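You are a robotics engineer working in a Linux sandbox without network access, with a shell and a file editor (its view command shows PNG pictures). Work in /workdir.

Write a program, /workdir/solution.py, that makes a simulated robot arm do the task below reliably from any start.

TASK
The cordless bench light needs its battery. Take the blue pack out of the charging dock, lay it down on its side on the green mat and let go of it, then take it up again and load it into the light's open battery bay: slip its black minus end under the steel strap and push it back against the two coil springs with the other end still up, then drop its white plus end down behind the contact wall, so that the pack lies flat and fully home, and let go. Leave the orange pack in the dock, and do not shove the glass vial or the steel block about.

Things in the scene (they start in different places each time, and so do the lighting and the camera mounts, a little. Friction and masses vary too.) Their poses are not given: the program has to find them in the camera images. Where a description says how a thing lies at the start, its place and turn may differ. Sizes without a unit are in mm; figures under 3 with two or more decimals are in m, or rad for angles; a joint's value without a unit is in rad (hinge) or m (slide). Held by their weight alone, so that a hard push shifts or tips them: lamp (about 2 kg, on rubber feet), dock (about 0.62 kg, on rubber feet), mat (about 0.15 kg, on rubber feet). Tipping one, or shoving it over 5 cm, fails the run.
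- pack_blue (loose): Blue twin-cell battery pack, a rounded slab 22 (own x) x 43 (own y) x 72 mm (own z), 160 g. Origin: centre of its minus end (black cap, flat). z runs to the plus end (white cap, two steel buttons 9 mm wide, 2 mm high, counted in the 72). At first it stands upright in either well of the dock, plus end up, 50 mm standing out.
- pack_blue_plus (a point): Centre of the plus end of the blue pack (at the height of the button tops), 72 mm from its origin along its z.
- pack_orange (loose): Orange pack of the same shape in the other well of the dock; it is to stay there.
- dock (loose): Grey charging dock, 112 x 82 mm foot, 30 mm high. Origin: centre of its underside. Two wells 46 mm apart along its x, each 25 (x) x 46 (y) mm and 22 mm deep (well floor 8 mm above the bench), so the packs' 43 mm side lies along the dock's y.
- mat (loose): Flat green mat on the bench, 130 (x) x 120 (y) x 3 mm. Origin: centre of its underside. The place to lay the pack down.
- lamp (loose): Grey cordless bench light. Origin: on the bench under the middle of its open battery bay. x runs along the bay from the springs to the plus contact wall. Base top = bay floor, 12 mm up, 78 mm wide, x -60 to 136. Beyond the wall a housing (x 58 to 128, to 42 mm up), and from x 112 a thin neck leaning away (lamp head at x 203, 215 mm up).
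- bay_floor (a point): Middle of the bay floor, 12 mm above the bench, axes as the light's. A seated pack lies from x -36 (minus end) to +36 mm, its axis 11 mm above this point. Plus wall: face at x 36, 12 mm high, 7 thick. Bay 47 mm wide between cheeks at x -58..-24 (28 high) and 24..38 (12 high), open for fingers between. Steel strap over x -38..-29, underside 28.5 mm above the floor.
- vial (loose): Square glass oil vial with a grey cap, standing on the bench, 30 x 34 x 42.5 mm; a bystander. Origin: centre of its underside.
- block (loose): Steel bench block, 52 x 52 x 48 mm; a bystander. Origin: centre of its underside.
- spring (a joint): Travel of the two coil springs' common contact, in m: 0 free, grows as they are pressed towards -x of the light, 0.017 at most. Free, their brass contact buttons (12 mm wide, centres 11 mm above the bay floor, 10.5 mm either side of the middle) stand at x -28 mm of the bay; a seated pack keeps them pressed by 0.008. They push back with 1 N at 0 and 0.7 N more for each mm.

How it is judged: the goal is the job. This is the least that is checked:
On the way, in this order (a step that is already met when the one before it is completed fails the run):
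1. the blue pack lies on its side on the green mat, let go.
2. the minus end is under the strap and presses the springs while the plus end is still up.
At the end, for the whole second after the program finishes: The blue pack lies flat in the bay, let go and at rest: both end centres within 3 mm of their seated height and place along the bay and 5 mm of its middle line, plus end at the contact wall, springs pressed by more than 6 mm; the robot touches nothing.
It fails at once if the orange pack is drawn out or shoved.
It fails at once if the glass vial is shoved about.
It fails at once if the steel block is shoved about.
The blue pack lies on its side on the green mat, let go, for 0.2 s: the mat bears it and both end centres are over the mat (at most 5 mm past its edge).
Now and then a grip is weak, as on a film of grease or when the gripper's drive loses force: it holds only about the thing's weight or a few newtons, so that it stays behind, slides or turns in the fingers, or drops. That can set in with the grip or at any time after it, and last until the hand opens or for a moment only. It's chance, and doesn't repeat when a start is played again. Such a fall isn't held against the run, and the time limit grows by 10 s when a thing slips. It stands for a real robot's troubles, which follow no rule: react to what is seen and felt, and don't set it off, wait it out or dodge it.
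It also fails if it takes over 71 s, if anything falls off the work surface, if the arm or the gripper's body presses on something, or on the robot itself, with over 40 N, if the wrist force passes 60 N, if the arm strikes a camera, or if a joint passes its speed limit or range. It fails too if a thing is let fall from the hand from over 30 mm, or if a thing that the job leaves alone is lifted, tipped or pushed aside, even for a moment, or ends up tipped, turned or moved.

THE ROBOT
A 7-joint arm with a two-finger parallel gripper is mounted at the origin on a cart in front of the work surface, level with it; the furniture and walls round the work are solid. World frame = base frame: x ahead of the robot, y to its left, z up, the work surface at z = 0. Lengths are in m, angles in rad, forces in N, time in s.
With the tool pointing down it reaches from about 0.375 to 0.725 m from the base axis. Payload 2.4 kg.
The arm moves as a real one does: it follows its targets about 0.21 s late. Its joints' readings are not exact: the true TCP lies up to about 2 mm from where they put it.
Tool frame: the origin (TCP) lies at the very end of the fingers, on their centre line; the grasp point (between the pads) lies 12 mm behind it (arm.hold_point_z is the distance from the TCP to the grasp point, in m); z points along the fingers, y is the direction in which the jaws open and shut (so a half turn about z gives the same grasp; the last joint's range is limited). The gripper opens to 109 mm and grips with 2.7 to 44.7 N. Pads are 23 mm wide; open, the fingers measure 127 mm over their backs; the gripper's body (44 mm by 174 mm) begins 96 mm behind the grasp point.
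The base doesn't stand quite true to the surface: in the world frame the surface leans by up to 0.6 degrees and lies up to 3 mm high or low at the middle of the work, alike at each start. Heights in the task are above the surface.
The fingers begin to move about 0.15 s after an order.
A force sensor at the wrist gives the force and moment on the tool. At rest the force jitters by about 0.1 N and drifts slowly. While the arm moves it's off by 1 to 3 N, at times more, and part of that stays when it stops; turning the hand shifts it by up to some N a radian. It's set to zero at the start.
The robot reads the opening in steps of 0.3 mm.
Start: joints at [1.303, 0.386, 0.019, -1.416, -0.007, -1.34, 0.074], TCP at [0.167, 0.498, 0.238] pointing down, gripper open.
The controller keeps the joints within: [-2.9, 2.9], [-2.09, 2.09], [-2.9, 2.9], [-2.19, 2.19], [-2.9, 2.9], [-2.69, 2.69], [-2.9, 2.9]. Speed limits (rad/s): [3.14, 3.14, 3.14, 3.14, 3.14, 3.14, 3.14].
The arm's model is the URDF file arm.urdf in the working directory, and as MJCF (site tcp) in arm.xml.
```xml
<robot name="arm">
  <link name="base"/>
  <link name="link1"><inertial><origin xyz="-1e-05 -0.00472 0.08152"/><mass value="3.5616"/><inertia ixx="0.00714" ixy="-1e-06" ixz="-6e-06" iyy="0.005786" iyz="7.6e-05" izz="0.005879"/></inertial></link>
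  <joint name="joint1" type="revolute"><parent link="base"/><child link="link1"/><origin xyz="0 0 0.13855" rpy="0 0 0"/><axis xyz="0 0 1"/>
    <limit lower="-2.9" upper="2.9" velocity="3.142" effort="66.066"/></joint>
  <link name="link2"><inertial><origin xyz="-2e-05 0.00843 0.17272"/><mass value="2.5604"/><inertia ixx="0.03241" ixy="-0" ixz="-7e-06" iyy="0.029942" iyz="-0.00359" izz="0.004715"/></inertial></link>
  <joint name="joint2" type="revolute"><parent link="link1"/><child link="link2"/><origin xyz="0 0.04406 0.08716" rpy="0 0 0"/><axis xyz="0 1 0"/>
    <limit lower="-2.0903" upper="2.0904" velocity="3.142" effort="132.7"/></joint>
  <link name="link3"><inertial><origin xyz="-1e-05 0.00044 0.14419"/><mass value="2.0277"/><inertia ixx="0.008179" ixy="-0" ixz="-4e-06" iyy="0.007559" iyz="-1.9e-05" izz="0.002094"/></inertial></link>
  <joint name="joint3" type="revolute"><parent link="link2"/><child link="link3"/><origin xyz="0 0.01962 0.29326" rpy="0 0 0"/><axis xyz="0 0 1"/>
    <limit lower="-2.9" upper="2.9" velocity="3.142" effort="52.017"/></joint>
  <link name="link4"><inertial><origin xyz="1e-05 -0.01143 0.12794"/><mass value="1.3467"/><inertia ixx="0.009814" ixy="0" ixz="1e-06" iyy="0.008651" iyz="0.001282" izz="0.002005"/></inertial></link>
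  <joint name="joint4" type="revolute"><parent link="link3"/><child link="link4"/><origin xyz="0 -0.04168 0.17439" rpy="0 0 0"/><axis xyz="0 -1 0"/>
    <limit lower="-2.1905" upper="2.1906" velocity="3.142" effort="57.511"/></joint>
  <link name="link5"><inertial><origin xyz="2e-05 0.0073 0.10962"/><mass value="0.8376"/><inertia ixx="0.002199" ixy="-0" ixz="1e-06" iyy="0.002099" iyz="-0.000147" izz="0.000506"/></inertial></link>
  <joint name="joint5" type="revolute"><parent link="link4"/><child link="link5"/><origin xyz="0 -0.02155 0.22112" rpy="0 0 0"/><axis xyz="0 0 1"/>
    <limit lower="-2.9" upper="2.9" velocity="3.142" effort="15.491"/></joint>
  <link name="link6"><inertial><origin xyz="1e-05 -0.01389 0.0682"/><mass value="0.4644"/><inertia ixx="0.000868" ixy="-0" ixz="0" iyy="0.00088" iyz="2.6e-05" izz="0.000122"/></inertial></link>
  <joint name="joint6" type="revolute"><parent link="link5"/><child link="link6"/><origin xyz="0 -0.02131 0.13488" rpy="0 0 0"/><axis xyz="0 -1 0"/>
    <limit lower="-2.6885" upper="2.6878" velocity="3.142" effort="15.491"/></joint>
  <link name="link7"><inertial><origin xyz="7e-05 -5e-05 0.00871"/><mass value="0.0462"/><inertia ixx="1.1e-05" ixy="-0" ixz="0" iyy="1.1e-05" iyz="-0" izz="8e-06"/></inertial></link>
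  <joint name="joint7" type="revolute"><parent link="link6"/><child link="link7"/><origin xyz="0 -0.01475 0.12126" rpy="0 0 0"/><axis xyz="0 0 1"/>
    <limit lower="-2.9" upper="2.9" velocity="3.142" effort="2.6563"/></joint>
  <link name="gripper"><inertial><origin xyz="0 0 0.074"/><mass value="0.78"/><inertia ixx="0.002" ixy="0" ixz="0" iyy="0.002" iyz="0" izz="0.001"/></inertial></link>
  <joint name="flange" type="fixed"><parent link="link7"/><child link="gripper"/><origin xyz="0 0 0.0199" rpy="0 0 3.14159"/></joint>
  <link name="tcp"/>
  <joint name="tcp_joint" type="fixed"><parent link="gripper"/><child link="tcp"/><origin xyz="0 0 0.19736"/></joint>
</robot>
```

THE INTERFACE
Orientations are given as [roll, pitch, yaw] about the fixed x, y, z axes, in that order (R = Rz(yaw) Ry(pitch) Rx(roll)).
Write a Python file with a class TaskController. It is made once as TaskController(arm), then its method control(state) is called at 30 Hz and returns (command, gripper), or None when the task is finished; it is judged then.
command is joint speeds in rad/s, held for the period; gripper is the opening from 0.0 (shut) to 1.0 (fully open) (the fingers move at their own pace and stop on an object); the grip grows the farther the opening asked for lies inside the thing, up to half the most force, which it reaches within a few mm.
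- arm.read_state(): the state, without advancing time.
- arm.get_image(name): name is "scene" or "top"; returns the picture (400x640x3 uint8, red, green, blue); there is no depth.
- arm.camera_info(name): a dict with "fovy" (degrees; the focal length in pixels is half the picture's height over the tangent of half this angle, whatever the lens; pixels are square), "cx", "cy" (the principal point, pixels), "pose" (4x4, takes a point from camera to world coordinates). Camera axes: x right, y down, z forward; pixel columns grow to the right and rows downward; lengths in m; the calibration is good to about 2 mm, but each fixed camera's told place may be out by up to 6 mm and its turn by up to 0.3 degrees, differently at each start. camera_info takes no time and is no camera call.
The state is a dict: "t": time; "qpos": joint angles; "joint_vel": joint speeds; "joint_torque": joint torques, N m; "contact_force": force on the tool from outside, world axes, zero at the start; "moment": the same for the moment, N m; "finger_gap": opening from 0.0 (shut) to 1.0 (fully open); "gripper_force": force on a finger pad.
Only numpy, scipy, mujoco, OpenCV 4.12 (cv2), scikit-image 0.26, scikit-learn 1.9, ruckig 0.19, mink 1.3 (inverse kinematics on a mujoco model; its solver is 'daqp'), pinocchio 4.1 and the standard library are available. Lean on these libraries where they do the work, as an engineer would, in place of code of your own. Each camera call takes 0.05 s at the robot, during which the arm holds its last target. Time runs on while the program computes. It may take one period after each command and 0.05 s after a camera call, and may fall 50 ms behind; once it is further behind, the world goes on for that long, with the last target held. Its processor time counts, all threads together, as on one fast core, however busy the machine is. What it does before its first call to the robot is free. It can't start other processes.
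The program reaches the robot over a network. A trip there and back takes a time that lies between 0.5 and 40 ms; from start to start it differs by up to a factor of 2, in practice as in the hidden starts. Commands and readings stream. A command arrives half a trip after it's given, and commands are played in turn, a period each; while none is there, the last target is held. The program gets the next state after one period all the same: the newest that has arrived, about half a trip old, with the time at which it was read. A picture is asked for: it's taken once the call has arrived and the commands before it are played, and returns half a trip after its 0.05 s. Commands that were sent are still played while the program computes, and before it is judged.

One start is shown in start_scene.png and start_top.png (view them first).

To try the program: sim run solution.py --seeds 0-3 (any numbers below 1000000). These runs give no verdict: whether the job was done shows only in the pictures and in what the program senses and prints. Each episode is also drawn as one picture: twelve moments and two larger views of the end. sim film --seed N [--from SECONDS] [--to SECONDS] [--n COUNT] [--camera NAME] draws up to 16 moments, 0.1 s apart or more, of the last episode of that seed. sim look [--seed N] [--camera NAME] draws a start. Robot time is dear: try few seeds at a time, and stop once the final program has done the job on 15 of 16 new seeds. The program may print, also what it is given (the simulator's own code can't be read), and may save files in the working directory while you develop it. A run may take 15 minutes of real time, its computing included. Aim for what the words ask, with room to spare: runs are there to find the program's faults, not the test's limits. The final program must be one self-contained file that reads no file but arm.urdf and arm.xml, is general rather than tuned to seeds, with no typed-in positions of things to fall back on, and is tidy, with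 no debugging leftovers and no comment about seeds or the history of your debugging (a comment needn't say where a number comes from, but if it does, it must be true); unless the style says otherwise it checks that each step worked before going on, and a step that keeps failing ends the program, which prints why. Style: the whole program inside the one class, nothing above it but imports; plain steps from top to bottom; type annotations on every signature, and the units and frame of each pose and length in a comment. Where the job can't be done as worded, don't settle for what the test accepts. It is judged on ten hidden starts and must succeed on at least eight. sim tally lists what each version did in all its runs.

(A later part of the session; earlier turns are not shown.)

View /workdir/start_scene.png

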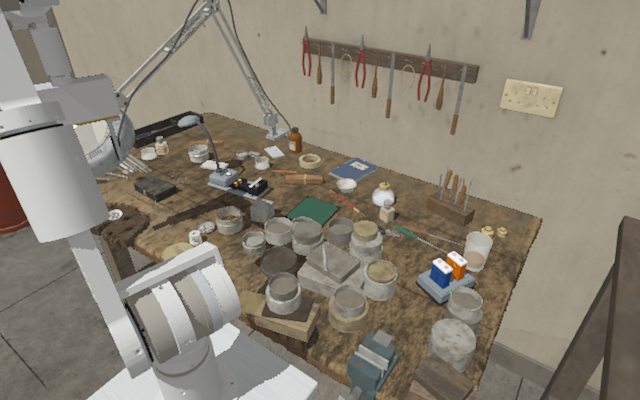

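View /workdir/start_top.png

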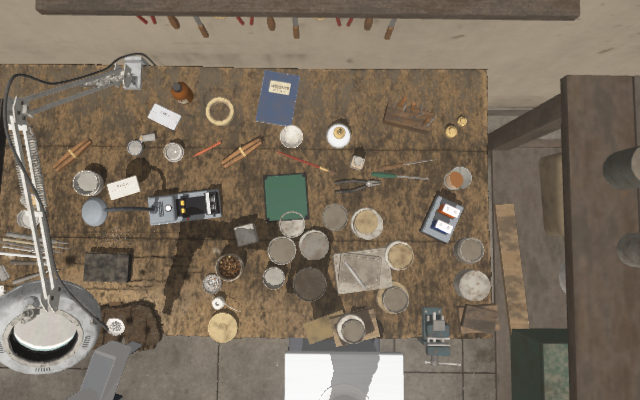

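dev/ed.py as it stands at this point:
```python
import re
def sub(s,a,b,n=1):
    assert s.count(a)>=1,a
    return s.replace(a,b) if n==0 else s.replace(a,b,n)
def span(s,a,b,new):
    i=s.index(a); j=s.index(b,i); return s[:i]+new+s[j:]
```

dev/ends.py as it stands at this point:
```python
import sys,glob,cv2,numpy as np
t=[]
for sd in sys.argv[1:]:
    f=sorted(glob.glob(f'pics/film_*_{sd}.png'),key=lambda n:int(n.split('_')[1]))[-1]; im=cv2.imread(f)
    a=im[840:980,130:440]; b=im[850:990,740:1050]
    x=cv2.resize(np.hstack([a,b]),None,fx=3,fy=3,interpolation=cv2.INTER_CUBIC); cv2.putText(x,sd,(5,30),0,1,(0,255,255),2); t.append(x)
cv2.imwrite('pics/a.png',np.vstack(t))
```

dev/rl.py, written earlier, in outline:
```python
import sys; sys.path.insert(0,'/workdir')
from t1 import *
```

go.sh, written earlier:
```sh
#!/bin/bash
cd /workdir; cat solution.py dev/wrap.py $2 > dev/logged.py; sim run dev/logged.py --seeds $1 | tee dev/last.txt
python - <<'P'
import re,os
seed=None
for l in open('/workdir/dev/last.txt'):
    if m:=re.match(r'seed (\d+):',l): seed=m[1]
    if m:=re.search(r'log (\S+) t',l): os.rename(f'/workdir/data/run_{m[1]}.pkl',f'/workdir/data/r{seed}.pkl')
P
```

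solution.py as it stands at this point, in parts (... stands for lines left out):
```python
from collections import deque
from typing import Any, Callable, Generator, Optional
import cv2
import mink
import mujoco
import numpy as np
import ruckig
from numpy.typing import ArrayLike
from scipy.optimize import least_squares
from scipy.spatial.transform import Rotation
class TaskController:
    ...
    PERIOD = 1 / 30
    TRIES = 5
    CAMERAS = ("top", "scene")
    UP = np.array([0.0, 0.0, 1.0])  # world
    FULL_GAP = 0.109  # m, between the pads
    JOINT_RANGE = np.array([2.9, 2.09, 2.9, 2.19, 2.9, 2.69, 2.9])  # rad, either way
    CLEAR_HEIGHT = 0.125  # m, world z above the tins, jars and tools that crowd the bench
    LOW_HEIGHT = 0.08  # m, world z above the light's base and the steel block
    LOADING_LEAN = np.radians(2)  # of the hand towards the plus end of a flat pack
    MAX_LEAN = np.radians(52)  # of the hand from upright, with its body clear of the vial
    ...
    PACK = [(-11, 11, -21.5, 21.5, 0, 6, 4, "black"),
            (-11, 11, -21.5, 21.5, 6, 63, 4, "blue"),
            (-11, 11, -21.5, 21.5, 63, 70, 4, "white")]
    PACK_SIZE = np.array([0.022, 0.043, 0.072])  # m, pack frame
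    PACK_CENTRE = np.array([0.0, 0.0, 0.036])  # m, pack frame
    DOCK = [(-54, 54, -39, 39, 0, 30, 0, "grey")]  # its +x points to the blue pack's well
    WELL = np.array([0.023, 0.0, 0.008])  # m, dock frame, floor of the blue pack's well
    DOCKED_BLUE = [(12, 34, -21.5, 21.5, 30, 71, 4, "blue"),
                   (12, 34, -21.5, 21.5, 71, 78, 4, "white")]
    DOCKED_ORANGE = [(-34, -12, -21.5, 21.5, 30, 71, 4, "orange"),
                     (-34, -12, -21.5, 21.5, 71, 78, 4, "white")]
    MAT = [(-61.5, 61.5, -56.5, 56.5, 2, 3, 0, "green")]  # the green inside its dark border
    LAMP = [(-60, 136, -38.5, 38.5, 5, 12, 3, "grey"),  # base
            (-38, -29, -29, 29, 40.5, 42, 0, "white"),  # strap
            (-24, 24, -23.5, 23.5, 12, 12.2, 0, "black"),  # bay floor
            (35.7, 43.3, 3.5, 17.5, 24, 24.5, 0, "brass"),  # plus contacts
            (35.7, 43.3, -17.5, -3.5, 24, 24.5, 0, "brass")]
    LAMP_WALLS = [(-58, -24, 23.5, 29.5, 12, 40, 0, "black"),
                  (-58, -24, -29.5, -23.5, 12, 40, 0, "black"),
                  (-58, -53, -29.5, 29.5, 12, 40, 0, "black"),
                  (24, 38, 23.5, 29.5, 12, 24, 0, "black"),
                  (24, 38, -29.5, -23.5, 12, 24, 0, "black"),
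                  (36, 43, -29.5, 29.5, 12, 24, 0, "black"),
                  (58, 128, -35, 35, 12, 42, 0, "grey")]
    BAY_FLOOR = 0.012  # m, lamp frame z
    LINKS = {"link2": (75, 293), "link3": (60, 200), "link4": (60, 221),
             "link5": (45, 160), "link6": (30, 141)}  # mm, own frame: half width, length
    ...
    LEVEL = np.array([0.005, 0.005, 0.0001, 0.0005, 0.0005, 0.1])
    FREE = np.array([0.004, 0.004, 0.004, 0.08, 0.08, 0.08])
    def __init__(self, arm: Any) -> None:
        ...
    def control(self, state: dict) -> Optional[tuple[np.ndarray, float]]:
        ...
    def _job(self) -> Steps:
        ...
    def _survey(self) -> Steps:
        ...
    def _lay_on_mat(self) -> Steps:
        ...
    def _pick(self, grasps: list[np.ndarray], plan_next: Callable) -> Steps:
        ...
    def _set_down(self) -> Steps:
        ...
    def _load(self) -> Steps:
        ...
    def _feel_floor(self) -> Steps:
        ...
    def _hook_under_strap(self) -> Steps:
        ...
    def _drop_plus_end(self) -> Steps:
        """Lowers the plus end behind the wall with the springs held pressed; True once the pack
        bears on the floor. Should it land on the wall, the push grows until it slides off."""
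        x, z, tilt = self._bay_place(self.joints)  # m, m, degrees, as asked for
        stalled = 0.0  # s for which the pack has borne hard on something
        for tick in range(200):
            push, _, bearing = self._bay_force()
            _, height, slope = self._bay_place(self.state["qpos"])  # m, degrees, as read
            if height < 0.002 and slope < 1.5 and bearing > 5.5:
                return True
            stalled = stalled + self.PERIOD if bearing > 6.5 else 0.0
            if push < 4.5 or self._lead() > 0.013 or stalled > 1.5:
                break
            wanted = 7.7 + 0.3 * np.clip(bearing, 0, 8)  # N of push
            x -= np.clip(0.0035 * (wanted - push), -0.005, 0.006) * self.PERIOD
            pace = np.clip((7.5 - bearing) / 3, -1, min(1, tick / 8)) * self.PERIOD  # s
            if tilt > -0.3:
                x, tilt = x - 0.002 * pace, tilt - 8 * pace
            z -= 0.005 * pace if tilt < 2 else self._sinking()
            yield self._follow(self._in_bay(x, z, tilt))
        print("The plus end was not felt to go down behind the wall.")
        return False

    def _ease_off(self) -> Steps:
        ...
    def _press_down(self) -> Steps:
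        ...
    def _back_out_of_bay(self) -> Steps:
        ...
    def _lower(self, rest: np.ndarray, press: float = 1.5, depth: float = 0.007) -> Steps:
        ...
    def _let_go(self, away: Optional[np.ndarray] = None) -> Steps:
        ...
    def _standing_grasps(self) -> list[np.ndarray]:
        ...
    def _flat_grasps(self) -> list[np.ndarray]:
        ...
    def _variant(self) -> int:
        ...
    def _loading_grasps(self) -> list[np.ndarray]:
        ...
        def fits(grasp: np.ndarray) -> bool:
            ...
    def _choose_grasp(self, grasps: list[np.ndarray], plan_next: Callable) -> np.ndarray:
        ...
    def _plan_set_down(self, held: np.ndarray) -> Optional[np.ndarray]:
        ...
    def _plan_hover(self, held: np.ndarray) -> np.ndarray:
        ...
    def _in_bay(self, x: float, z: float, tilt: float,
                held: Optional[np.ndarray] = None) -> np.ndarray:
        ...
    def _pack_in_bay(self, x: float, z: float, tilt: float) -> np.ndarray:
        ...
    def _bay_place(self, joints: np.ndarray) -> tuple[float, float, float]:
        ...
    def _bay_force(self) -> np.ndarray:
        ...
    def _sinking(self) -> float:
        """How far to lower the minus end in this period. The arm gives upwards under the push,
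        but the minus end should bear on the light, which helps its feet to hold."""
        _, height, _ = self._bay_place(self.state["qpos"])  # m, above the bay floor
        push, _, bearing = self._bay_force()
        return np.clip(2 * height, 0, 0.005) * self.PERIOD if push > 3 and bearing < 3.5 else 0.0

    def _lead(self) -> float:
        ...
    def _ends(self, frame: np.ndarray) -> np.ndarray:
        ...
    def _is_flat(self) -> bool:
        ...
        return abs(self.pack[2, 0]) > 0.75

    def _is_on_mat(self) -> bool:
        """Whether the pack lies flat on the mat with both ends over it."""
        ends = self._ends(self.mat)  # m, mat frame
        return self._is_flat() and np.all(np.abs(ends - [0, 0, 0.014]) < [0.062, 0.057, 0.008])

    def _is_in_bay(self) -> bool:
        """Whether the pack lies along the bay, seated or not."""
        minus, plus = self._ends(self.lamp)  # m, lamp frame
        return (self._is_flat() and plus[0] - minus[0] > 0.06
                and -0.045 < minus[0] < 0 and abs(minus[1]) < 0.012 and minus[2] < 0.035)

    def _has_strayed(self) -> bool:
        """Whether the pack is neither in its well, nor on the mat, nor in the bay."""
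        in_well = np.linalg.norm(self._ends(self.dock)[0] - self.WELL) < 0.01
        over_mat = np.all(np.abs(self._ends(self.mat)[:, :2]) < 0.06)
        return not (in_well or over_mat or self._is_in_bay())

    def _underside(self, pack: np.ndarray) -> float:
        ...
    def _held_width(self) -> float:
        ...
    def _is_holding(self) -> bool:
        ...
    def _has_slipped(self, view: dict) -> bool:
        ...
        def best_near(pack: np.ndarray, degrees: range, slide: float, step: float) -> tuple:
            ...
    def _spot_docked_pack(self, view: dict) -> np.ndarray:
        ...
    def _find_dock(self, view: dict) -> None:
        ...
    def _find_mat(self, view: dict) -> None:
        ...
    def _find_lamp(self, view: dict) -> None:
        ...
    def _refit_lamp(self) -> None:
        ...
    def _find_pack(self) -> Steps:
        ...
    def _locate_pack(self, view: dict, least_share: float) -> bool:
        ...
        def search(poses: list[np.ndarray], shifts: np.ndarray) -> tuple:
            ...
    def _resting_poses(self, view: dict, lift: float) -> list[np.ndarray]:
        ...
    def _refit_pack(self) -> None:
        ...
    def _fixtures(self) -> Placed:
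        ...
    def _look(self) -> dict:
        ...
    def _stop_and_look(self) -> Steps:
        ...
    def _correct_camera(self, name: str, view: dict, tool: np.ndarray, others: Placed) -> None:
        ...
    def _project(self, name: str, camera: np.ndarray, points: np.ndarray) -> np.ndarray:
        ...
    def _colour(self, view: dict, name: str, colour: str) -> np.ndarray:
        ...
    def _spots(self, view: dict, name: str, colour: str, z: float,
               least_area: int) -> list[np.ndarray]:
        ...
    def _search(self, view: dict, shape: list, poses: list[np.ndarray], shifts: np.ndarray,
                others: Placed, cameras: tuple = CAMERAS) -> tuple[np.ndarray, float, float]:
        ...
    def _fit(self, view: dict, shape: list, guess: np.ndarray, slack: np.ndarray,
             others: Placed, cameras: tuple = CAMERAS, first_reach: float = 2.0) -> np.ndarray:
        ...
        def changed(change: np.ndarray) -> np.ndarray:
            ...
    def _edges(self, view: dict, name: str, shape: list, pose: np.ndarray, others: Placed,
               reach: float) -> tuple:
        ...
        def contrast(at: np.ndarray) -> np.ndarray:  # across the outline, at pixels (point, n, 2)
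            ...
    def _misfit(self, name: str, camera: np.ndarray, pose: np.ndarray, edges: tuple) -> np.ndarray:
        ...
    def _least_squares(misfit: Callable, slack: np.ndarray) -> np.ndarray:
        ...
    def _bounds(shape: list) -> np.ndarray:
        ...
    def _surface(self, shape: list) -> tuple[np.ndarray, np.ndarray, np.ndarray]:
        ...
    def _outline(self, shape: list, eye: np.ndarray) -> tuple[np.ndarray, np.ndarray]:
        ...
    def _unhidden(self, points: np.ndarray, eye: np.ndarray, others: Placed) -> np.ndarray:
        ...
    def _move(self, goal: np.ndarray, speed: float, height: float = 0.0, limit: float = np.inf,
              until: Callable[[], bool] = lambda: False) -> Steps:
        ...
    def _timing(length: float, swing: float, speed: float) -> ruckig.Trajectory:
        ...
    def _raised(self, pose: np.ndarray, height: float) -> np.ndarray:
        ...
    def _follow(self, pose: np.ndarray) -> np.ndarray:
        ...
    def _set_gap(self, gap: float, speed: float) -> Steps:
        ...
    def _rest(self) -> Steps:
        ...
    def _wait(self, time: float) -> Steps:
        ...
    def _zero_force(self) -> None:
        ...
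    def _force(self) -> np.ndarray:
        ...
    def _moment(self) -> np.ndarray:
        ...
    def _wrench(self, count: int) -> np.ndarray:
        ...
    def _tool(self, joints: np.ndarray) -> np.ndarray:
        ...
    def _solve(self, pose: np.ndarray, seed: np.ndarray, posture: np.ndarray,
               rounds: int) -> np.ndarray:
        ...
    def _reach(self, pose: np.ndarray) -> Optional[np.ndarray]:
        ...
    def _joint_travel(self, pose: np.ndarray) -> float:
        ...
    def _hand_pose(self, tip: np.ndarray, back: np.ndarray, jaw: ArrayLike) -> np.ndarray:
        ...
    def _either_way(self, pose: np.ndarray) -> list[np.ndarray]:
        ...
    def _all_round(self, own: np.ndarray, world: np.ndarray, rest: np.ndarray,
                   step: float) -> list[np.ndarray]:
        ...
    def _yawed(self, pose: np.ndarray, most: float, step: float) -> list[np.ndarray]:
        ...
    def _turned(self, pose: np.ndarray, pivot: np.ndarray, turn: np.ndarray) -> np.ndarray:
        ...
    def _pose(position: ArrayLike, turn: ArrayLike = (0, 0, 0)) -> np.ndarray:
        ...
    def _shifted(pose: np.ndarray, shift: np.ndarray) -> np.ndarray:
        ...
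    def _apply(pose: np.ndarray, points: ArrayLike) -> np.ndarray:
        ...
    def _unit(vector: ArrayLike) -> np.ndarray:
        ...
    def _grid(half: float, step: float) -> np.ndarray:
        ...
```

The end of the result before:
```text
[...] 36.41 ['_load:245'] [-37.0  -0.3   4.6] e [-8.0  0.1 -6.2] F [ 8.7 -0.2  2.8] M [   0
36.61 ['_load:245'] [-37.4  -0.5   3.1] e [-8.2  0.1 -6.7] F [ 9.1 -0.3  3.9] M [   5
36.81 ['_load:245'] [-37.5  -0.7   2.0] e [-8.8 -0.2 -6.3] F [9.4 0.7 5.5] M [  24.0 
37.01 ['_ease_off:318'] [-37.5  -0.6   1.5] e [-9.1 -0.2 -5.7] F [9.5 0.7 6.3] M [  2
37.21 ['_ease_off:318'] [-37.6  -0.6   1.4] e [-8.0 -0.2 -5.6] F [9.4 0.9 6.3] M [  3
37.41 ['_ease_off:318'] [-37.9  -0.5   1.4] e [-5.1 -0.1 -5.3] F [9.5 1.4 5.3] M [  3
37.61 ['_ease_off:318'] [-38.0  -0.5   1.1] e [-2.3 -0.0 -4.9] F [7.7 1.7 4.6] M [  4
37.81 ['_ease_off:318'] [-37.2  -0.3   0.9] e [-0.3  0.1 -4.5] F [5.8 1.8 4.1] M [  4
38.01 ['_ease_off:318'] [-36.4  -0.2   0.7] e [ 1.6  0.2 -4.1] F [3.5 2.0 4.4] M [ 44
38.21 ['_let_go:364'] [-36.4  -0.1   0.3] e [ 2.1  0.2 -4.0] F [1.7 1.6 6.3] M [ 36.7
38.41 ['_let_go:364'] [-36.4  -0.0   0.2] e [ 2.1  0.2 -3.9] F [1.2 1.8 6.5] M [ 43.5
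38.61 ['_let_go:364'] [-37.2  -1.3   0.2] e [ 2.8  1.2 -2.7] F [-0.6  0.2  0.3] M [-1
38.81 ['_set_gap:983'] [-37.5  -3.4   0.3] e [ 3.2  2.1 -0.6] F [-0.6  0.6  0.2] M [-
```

```bash
cd /workdir && cat > dev/e17.py <<'E'
from ed import *
s=open('/workdir/solution.py').read()
s=sub(s,"            if tilt > -0.3:\n","            if tilt > -2:  # past level, as the arm gives by about so much\n")
s=sub(s,"pace if tilt < 2 else","pace if tilt < 0 else")
open('/workdir/solution.py','w').write(s)
E
cd dev && python e17.py && cd .. && dev/go.sh 242 2>&1 | grep -v drawn; python dev/sum.py 242; python dev/rl.py 242 t 35.6 39 5 | cut -c1-85; awk 'length>100{print FILENAME": "FNR": "$0}' solution.py; sed -n 256,322p solution.py
```

```text
seed 242: ran (41.88 s, 0.92 s of it while the program computed)
  peaks (forces smoothed over 0.04 s; joint_speed as a share of its limit): {'wrist_N': 11.45, 'joint_speed': 0.74}
  printed:
    The pack is seated in the bay.
    log 0.44650 t 40.4
1 run
242 lamp slid [-2.8  0.4] orange [-0.1 -0.0] mat [-0.0 -0.0] torque res [2.6 6.6 1.8 2.5] lamp [500.1 374.1] maxq [1.8 2.3] q4 -0.93
35.70 ['_load:245'] [-36.0  -0.2   8.0] e [-6.9  0.7 -5.9] F [ 7.8 -0.1  4.8] M [   5
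35.87 ['_load:245'] [-36.3  -0.2   7.0] e [-7.7  0.7 -5.8] F [8.3 0.2 4.4] M [   5.4 
36.03 ['_load:245'] [-36.4  -0.1   6.3] e [-8.2  0.7 -6.0] F [ 9.1 -0.5  4.3] M [   1
36.20 ['_load:245'] [-37.0  -0.1   5.4] e [-7.9  0.7 -6.0] F [ 9.0 -0.3  4.1] M [   1
36.37 ['_load:245'] [-37.3  -0.1   4.5] e [-7.9  0.6 -6.0] F [ 9.3 -0.3  4.6] M [   2
36.53 ['_load:245'] [-38.5  -0.3   3.5] e [-7.3  0.3 -5.7] F [ 7.5 -0.1  4.9] M [  14
36.70 ['_load:245'] [-38.8  -0.3   2.7] e [-8.1  0.3 -5.5] F [8.3 0.3 5.4] M [  14.7 
36.87 ['_load:245'] [-39.0  -0.2   2.1] e [-8.5  0.3 -5.5] F [9.0 0.2 4.9] M [  12.6 
37.03 ['_load:245'] [-39.4  -0.2   1.6] e [-8.4  0.3 -5.9] F [9.3 0.0 5.2] M [  15.4 
37.20 ['_ease_off:318'] [-39.5  -0.1   1.1] e [-8.1  0.3 -5.6] F [9.4 0.1 6.5] M [  1
37.37 ['_ease_off:318'] [-39.5  -0.0   0.9] e [-6.5  0.3 -5.3] F [8.9 0.3 6.5] M [  2
37.53 ['_ease_off:318'] [-39.6   0.1   0.7] e [-4.1  0.4 -5.0] F [8.5 1.5 6.2] M [  4
37.70 ['_ease_off:318'] [-39.6   0.2   0.5] e [-1.8  0.4 -4.7] F [6.4 1.8 6.3] M [  4
37.87 ['_ease_off:318'] [-38.4   0.3   0.3] e [-0.7  0.4 -4.4] F [5.2 0.9 5.4] M [  3
38.03 ['_ease_off:318'] [-37.9   0.5   0.1] e [ 1.0  0.4 -4.1] F [3.0 1.0 5.5] M [ 32
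38.20 ['_let_go:364'] [-37.9   0.6  -0.2] e [ 1.0  0.4 -4.1] F [1.0 1.6 6.2] M [ 42.3
38.37 ['_let_go:364'] [-37.9   0.7  -0.3] e [ 1.0  0.5 -4.1] F [0.7 1.4 5.7] M [ 37.2
38.53 ['_let_go:364'] [-38.0   0.6  -0.3] e [ 1.1  0.6 -4.0] F [-0.1  1.4  0.3] M [ 6
38.70 ['_set_gap:983'] [-38.8  -1.8  -0.4] e [ 1.9  1.6 -1.6] F [-0.5  0.4  0.2] M [-
38.87 ['_set_gap:983'] [-38.9  -2.7  -0.3] e [ 2.1  2.1 -0.6] F [-0.1 -0.8  1.9] M [-
        self.lamp = self._shifted(self.lamp, z * self.UP)
        self._refit_lamp()
        return True

    def _hook_under_strap(self) -> Steps:
        """Slides the minus end under the strap and against the springs, with the plus end up.
        The light's feet hold little more than the springs need, so the push is set by force."""
        for _ in range(3):
            yield from self._move(self._in_bay(-0.015, 0.0025, 16.5), speed=0.03)
            yield from self._rest()
            self._zero_force()
            x, sunk = -0.015, 0.0  # m, lamp x and depth asked for
            push, lead = 0.0, 0.0  # N, m
            for tick in range(150):
                x -= min(0.002 * tick, 0.014, 0.0035 * (8.4 - push)) * self.PERIOD
                sunk += self._sinking()
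                z = np.interp(x, [-0.042, -0.026], [0.0, 0.002]) - sunk  # m, above the bay floor
                yield self._follow(self._in_bay(x, z, np.interp(x, [-0.042, -0.015], [12, 16.5])))
                push, lead = self._bay_force()[0], self._lead()
                light_slides = push > 6.2 and lead > 0.003
                if push > 7.2 or light_slides or not -0.0045 < lead < 0.005:
                    break
            if push > 6.2 and lead > -0.0045:
                return True
            if lead > 0:
                print("The pack slid in the fingers, or the light gave way.")
                return False

            # The moment about the vertical tells which cheek is in the way.
            print("The minus end was blocked.")
            aside = 0.0025 * np.sign(self._moment()[2])  # m, lamp y
            yield from self._move(self._in_bay(-0.015, 0.0025, 16.5), speed=0.03)
            self.lamp = self.lamp @ self._pose([0, aside, 0])
        return False

    def _drop_plus_end(self) -> Steps:
        """Lowers the plus end behind the wall with the springs held pressed; True once the pack
        bears on the floor. Should it land on the wall, the push grows until it slides off."""
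        x, z, tilt = self._bay_place(self.joints)  # m, m, degrees, as asked for
        stalled = 0.0  # s for which the pack has borne hard on something
        for tick in range(200):
            push, _, bearing = self._bay_force()
            _, height, slope = self._bay_place(self.state["qpos"])  # m, degrees, as read
            if height < 0.002 and slope < 1.5 and bearing > 5.5:
                return True
            stalled = stalled + self.PERIOD if bearing > 6.5 else 0.0
            if push < 4.5 or self._lead() > 0.013 or stalled > 1.5:
                break
            wanted = 7.7 + 0.3 * np.clip(bearing, 0, 8)  # N of push
            x -= np.clip(0.0035 * (wanted - push), -0.005, 0.006) * self.PERIOD
            pace = np.clip((7.5 - bearing) / 3, -1, min(1, tick / 8)) * self.PERIOD  # s
            if tilt > -2:  # past level, as the arm gives by about so much
                x, tilt = x - 0.002 * pace, tilt - 8 * pace
            z -= 0.005 * pace if tilt < 0 else self._sinking()
            yield self._follow(self._in_bay(x, z, tilt))
        print("The plus end was not felt to go down behind the wall.")
        return False

    def _ease_off(self) -> Steps:
        """Lets the springs push the pack forward; True if the wall soon takes their force."""
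        deepest, _, _ = self._bay_place(self.state["qpos"])  # m, lamp x
        x, z, tilt = self._bay_place(self.joints)  # m, m, degrees, as asked for
        unloaded = yield from self._move(self._in_bay(x + 0.016, z + 0.002, tilt), speed=0.014,
                                         until=lambda: self._bay_force()[0] < 3.0)
        return unloaded and self._bay_place(self.state["qpos"])[0] - deepest < 0.005

    def _press_down(self) -> Steps:
```

```bash
cd /workdir && sed -i 's/if push > 3 and bearing < 3.5 else/if push > 3 and bearing < 2.5 else/' solution.py && md5sum solution.py && sim run solution.py --seeds 300-303 | grep -v drawn; python dev/ends.py 300 301 302 303
```

View /workdir/pics/a.png

```text
24af5ef4f3d8f06046d764c00ad006f6  solution.py
seed 300: ran (40.98 s, 0.83 s of it while the program computed)
  peaks (forces smoothed over 0.04 s; joint_speed as a share of its limit): {'wrist_N': 11.42, 'joint_speed': 0.74}
  printed:
    The pack is seated in the bay.
seed 301: ran (45.8 s, 0.95 s of it while the program computed)
  peaks (forces smoothed over 0.04 s; joint_speed as a share of its limit): {'wrist_N': 12.06, 'joint_speed': 0.74}
  printed:
    The pack is seated in the bay.
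seed 302: ran (72.15 s, 2.42 s of it while the program computed)
  peaks (forces smoothed over 0.04 s; joint_speed as a share of its limit): {'wrist_N': 12.2, 'joint_speed': 0.74}
  printed:
    The pack has slipped in the fingers.
    The pack is seated in the bay.
seed 303: ran (41.38 s, 0.92 s of it while the program computed)
  peaks (forces smoothed over 0.04 s; joint_speed as a share of its limit): {'wrist_N': 11.63, 'joint_speed': 0.74}
  printed:
    The pack is seated in the bay.
4 run
```

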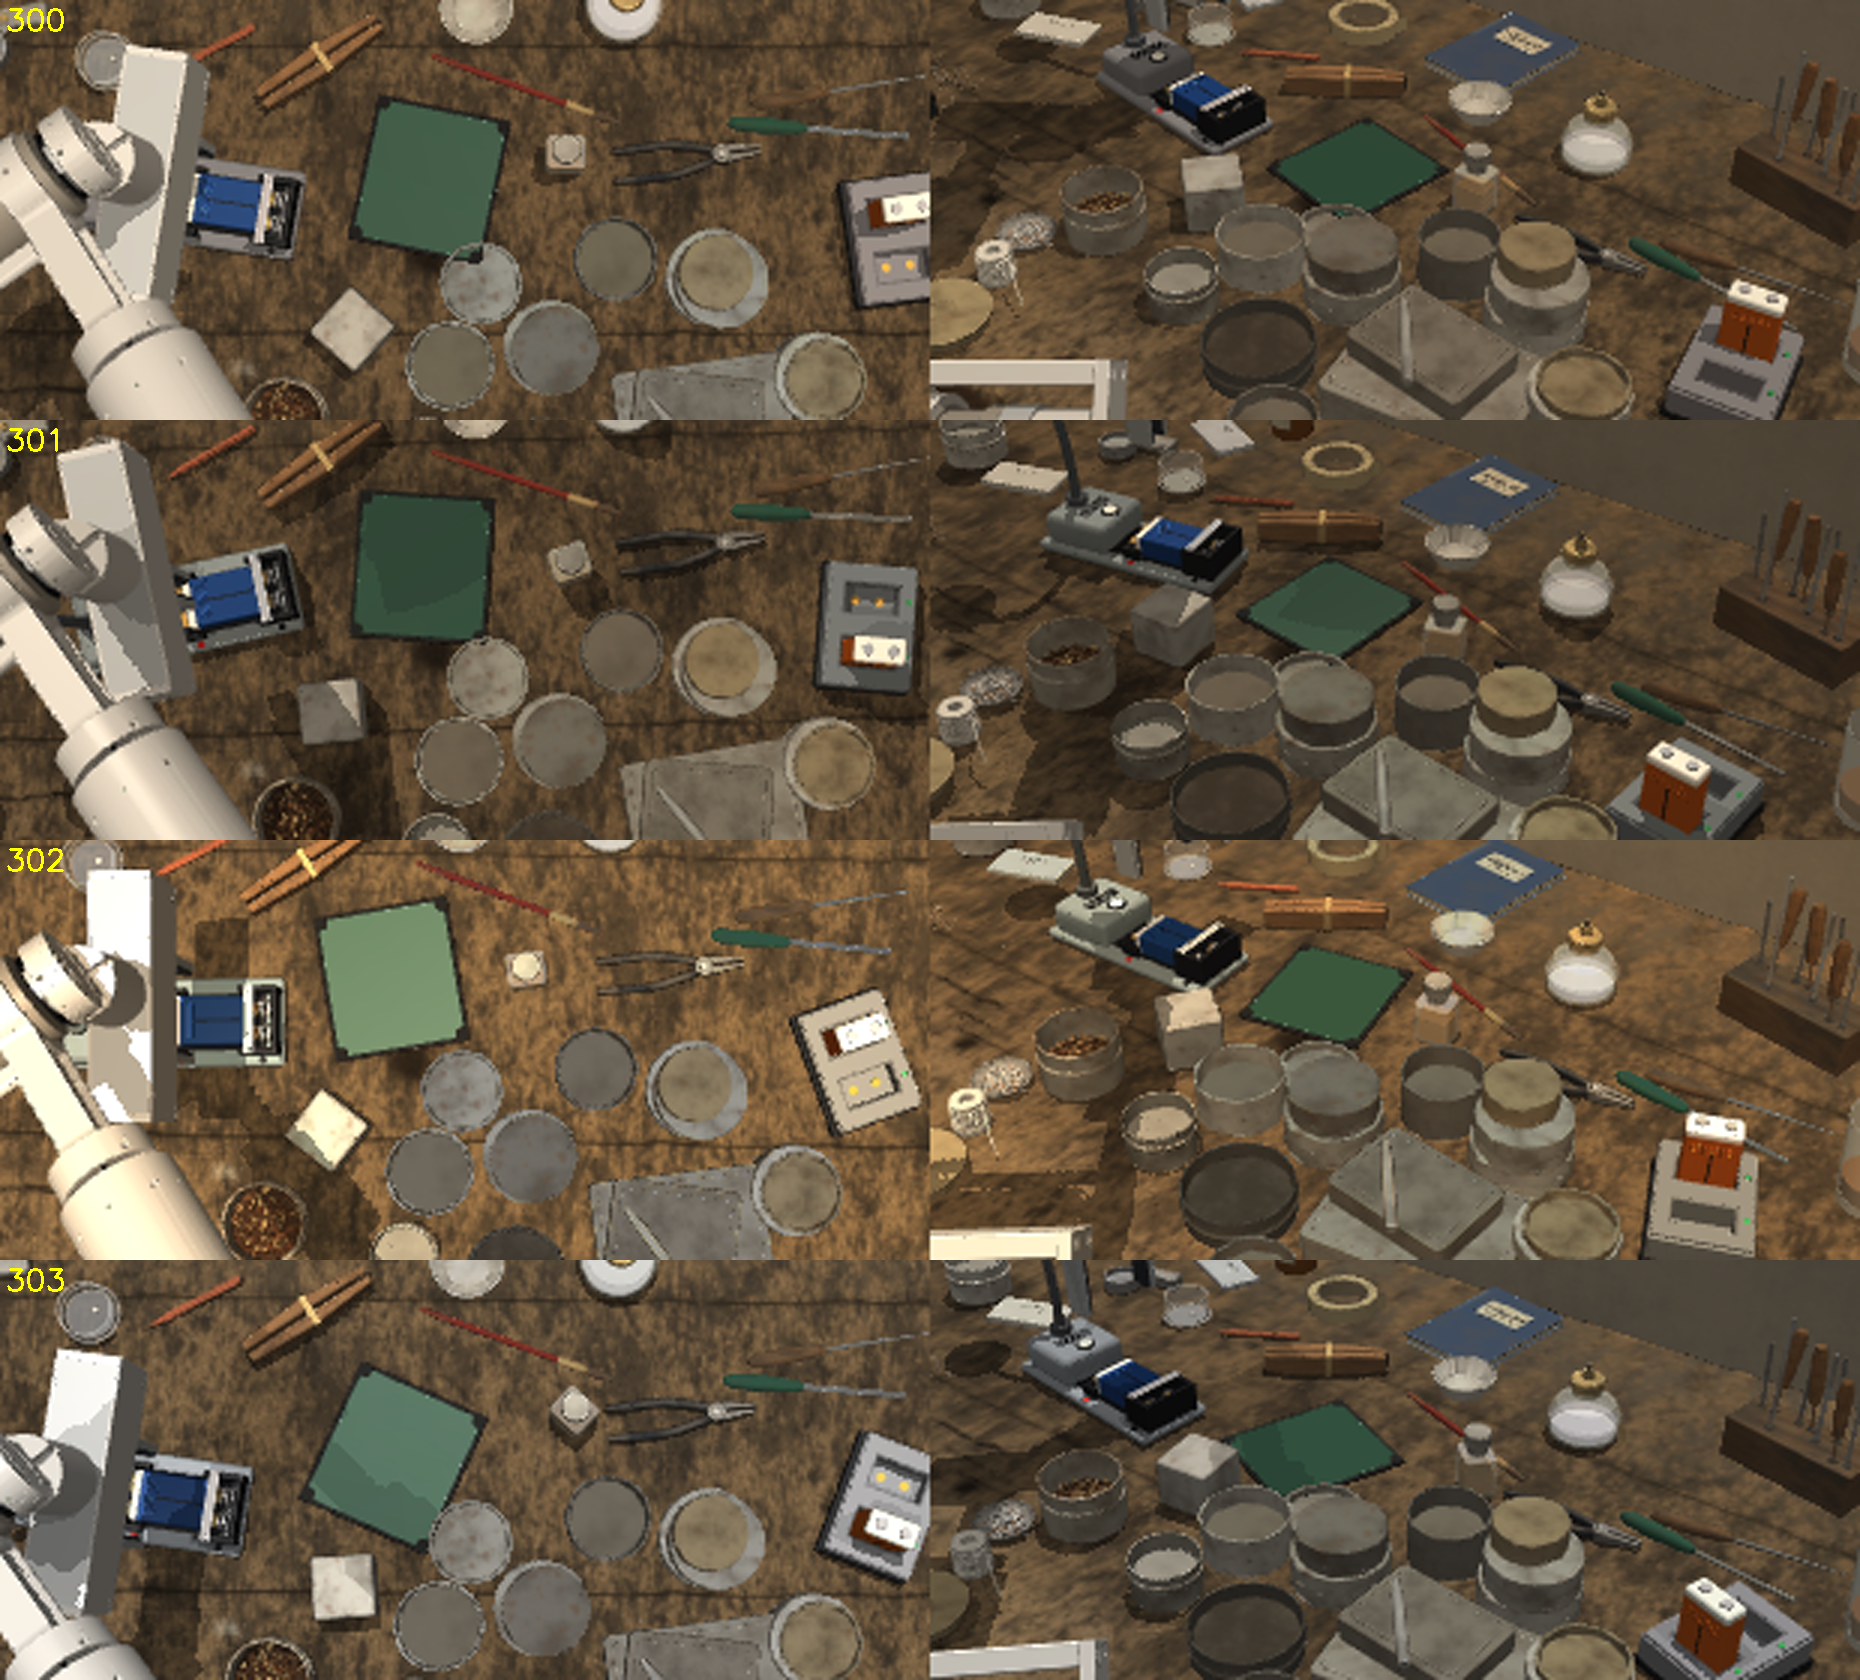

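```bash
cd /workdir && sim film --seed 302 --from 9 --to 54 --n 16
```

```text
picture: /workdir/pics/part_1_302.png
```

View /workdir/pics/part_1_302.png

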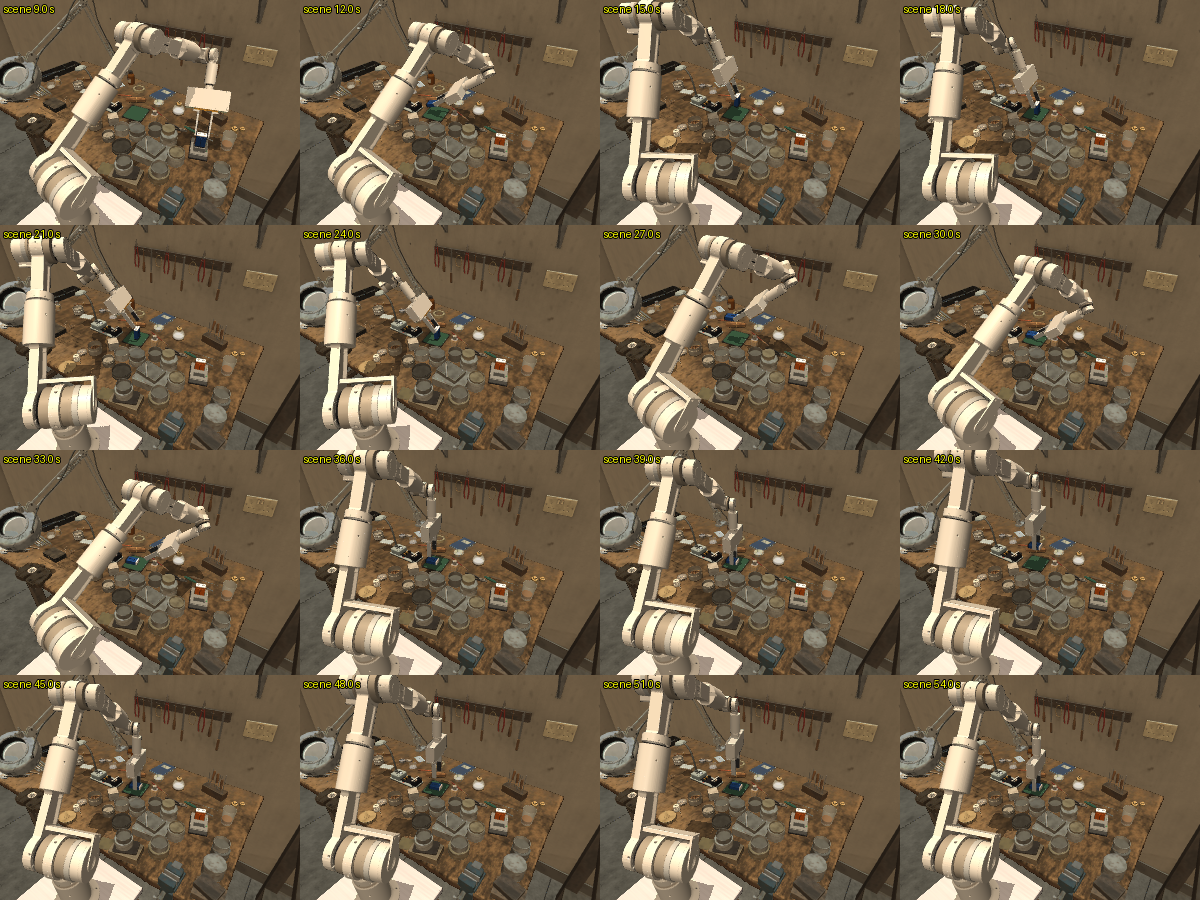

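```bash
cd /workdir && cat > dev/me.py <<'E'
from rl import *
for sd in sys.argv[1:]:
    R,c=open_run(sd)
    for s in R['snaps']:
        if len(s['shape'])==3 and abs(s['pose'][2,0])>.75:
            c.pack=s['pose']; print(sd,round(s['t'],1),c._ends(s['mat']).ravel()*1e3); break
E
python dev/me.py 3 5 6 7 9 10 109 234 238 242 246; sim film --seed 302 --from 11.5 --to 34 --n 4 --camera top;  sim film --seed 302 --from 33 --to 33.1 --n 1 --camera top
```

```text
3 17.5 [-15.8  50.0  14.0   7.3 -18.2  14.0]
5 17.6 [ 28.9 -43.5  14.0 -12.4  15.4  14.0]
6 17.5 [ -2.3  51.2  14.0   1.8 -20.7  14.0]
7 17.2 [ 34.3 -37.8  14.0 -12.8  16.7  14.0]
9 16.8 [  7.7 -50.9  14.0  -4.7  20.0  14.0]
10 25.5 [ 30.5 -42.0  14.0 -13.3  15.1  14.0]
109 17.0 [ 20.1 -48.6  14.0  -5.9  18.6  14.0]
234 17.0 [ 13.8  51.5  14.0  -5.4 -17.9  14.0]
238 24.9 [ -5.3  49.7  14.0   4.4 -21.6  14.0]
242 17.4 [ 34.1 -38.2  14.0 -15.0  14.5  14.0]
246 17.6 [ -8.2  52.0  14.0   5.4 -18.7  14.0]
picture: /workdir/pics/part_2_302.png
picture: /workdir/pics/part_3_302.png
```

View /workdir/pics/part_3_302.png

```bash
cd /workdir && sim film --seed 302 --from 12 --to 12.1 --n 1; python -c "
import cv2
for f in ('part_2_302','part_3_302','part_4_302'): print(cv2.imread('pics/'+f+'.png').shape)"
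```

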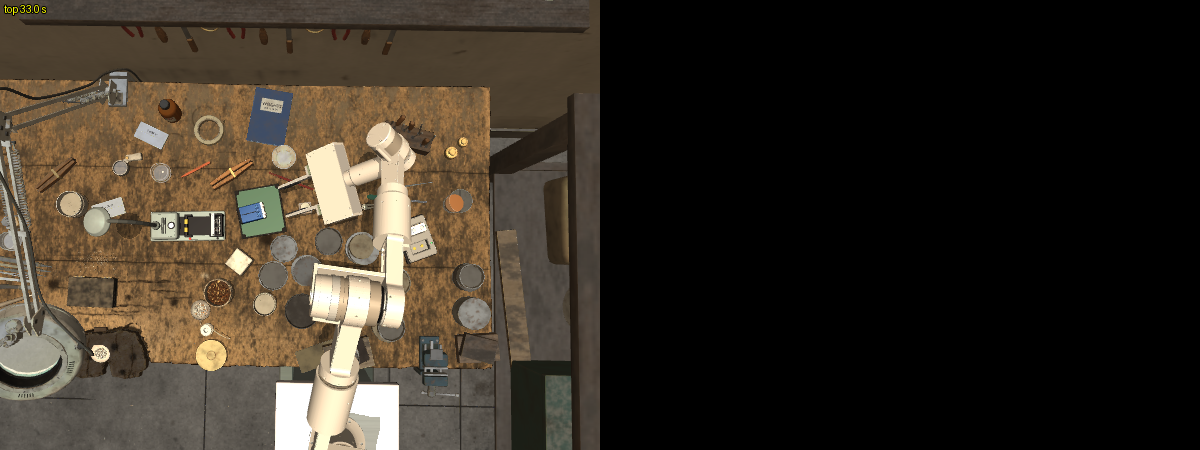

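```text
picture: /workdir/pics/part_4_302.png
(900, 1200, 3)
(450, 1200, 3)
(450, 1200, 3)
```

```bash
cd /workdir && python -c "
import cv2,numpy as np
a=cv2.imread('pics/part_3_302.png')[170:250,220:320]; b=cv2.imread('pics/part_4_302.png')[160:240,230:330]; c=cv2.imread('pics/part_2_302.png')[160:240,220:320]
cv2.imwrite('pics/a.png',cv2.resize(np.hstack([a,b,c]),None,fx=6,fy=6,interpolation=cv2.INTER_CUBIC))"
```

View /workdir/pics/a.png

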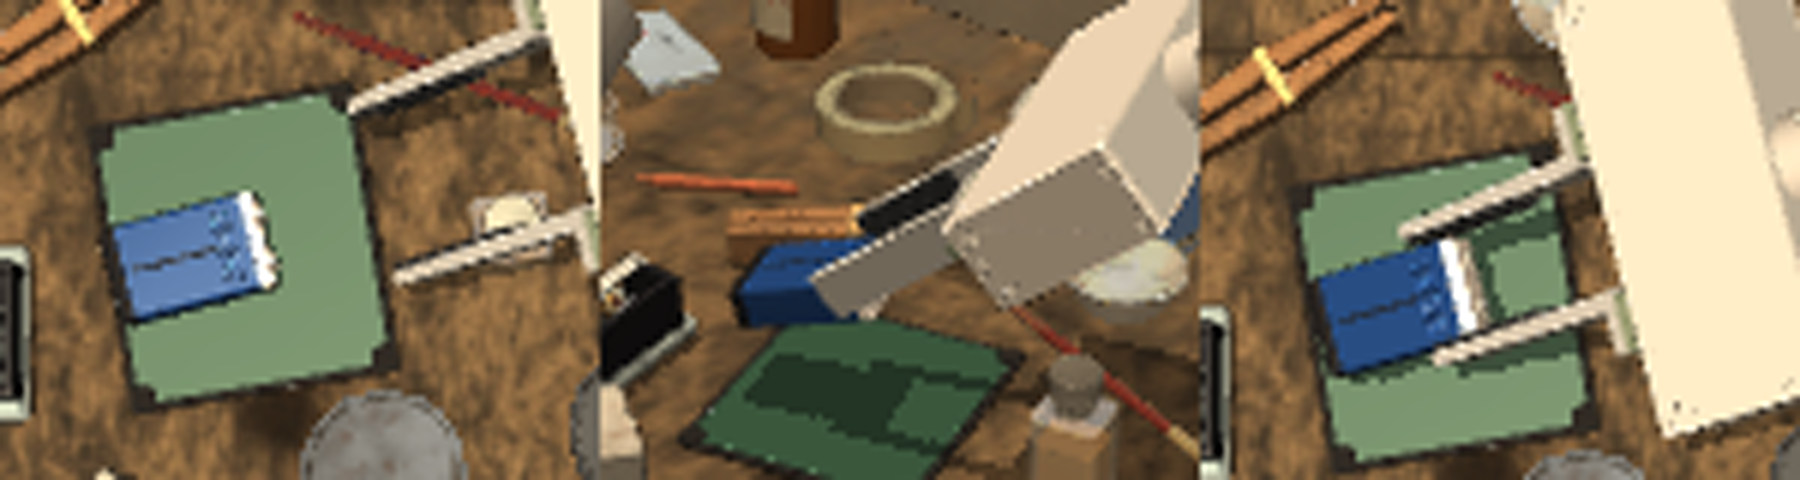

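```bash
cd /workdir && cat > dev/e18.py <<'E'
from ed import *
s=open('/workdir/solution.py').read()
s=span(s,'''        ends = self._ends(self.mat)  # m, mat frame''','''    def _is_in_bay''','''        heights = self._ends(self.mat)[:, 2]  # m, mat frame
        return self._is_flat() and self._is_over_mat() and np.all(np.abs(heights - 0.014) < 0.008)

    def _is_over_mat(self) -> bool:
        """Whether both of the pack's ends are over the mat, to within a mm."""
        return np.all(np.abs(self._ends(self.mat)[:, :2]) < [0.066, 0.061])  # m, mat frame

''')
s=sub(s,'''        over_mat = np.all(np.abs(self._ends(self.mat)[:, :2]) < 0.06)
        return not (in_well or over_mat or''','''        return not (in_well or self._is_over_mat() or''')
open('/workdir/solution.py','w').write(s)
E
cd dev && python e18.py && cd .. && awk 'length>100{print FILENAME": "FNR": "$0}' solution.py; md5sum solution.py; sim run solution.py --seeds 400-403 | grep -v drawn; python dev/ends.py 400 401 402 403
```

View /workdir/pics/a.png

```text
8c2f012df21508b1622ee8ea27ced020  solution.py
seed 400: ran (40.98 s, 0.99 s of it while the program computed)
  peaks (forces smoothed over 0.04 s; joint_speed as a share of its limit): {'wrist_N': 11.86, 'joint_speed': 0.74}
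  printed:
    The pack is seated in the bay.
seed 401: ran (40.69 s, 1.01 s of it while the program computed)
  peaks (forces smoothed over 0.04 s; joint_speed as a share of its limit): {'wrist_N': 12.15, 'joint_speed': 0.74}
  printed:
    The pack is seated in the bay.
seed 402: ran (42.01 s, 0.92 s of it while the program computed)
  peaks (forces smoothed over 0.04 s; joint_speed as a share of its limit): {'wrist_N': 11.95, 'joint_speed': 0.74}
  printed:
    The pack is seated in the bay.
seed 403: ran (40.78 s, 0.9 s of it while the program computed)
  peaks (forces smoothed over 0.04 s; joint_speed as a share of its limit): {'wrist_N': 11.68, 'joint_speed': 0.74}
  printed:
    The pack is seated in the bay.
4 run
```

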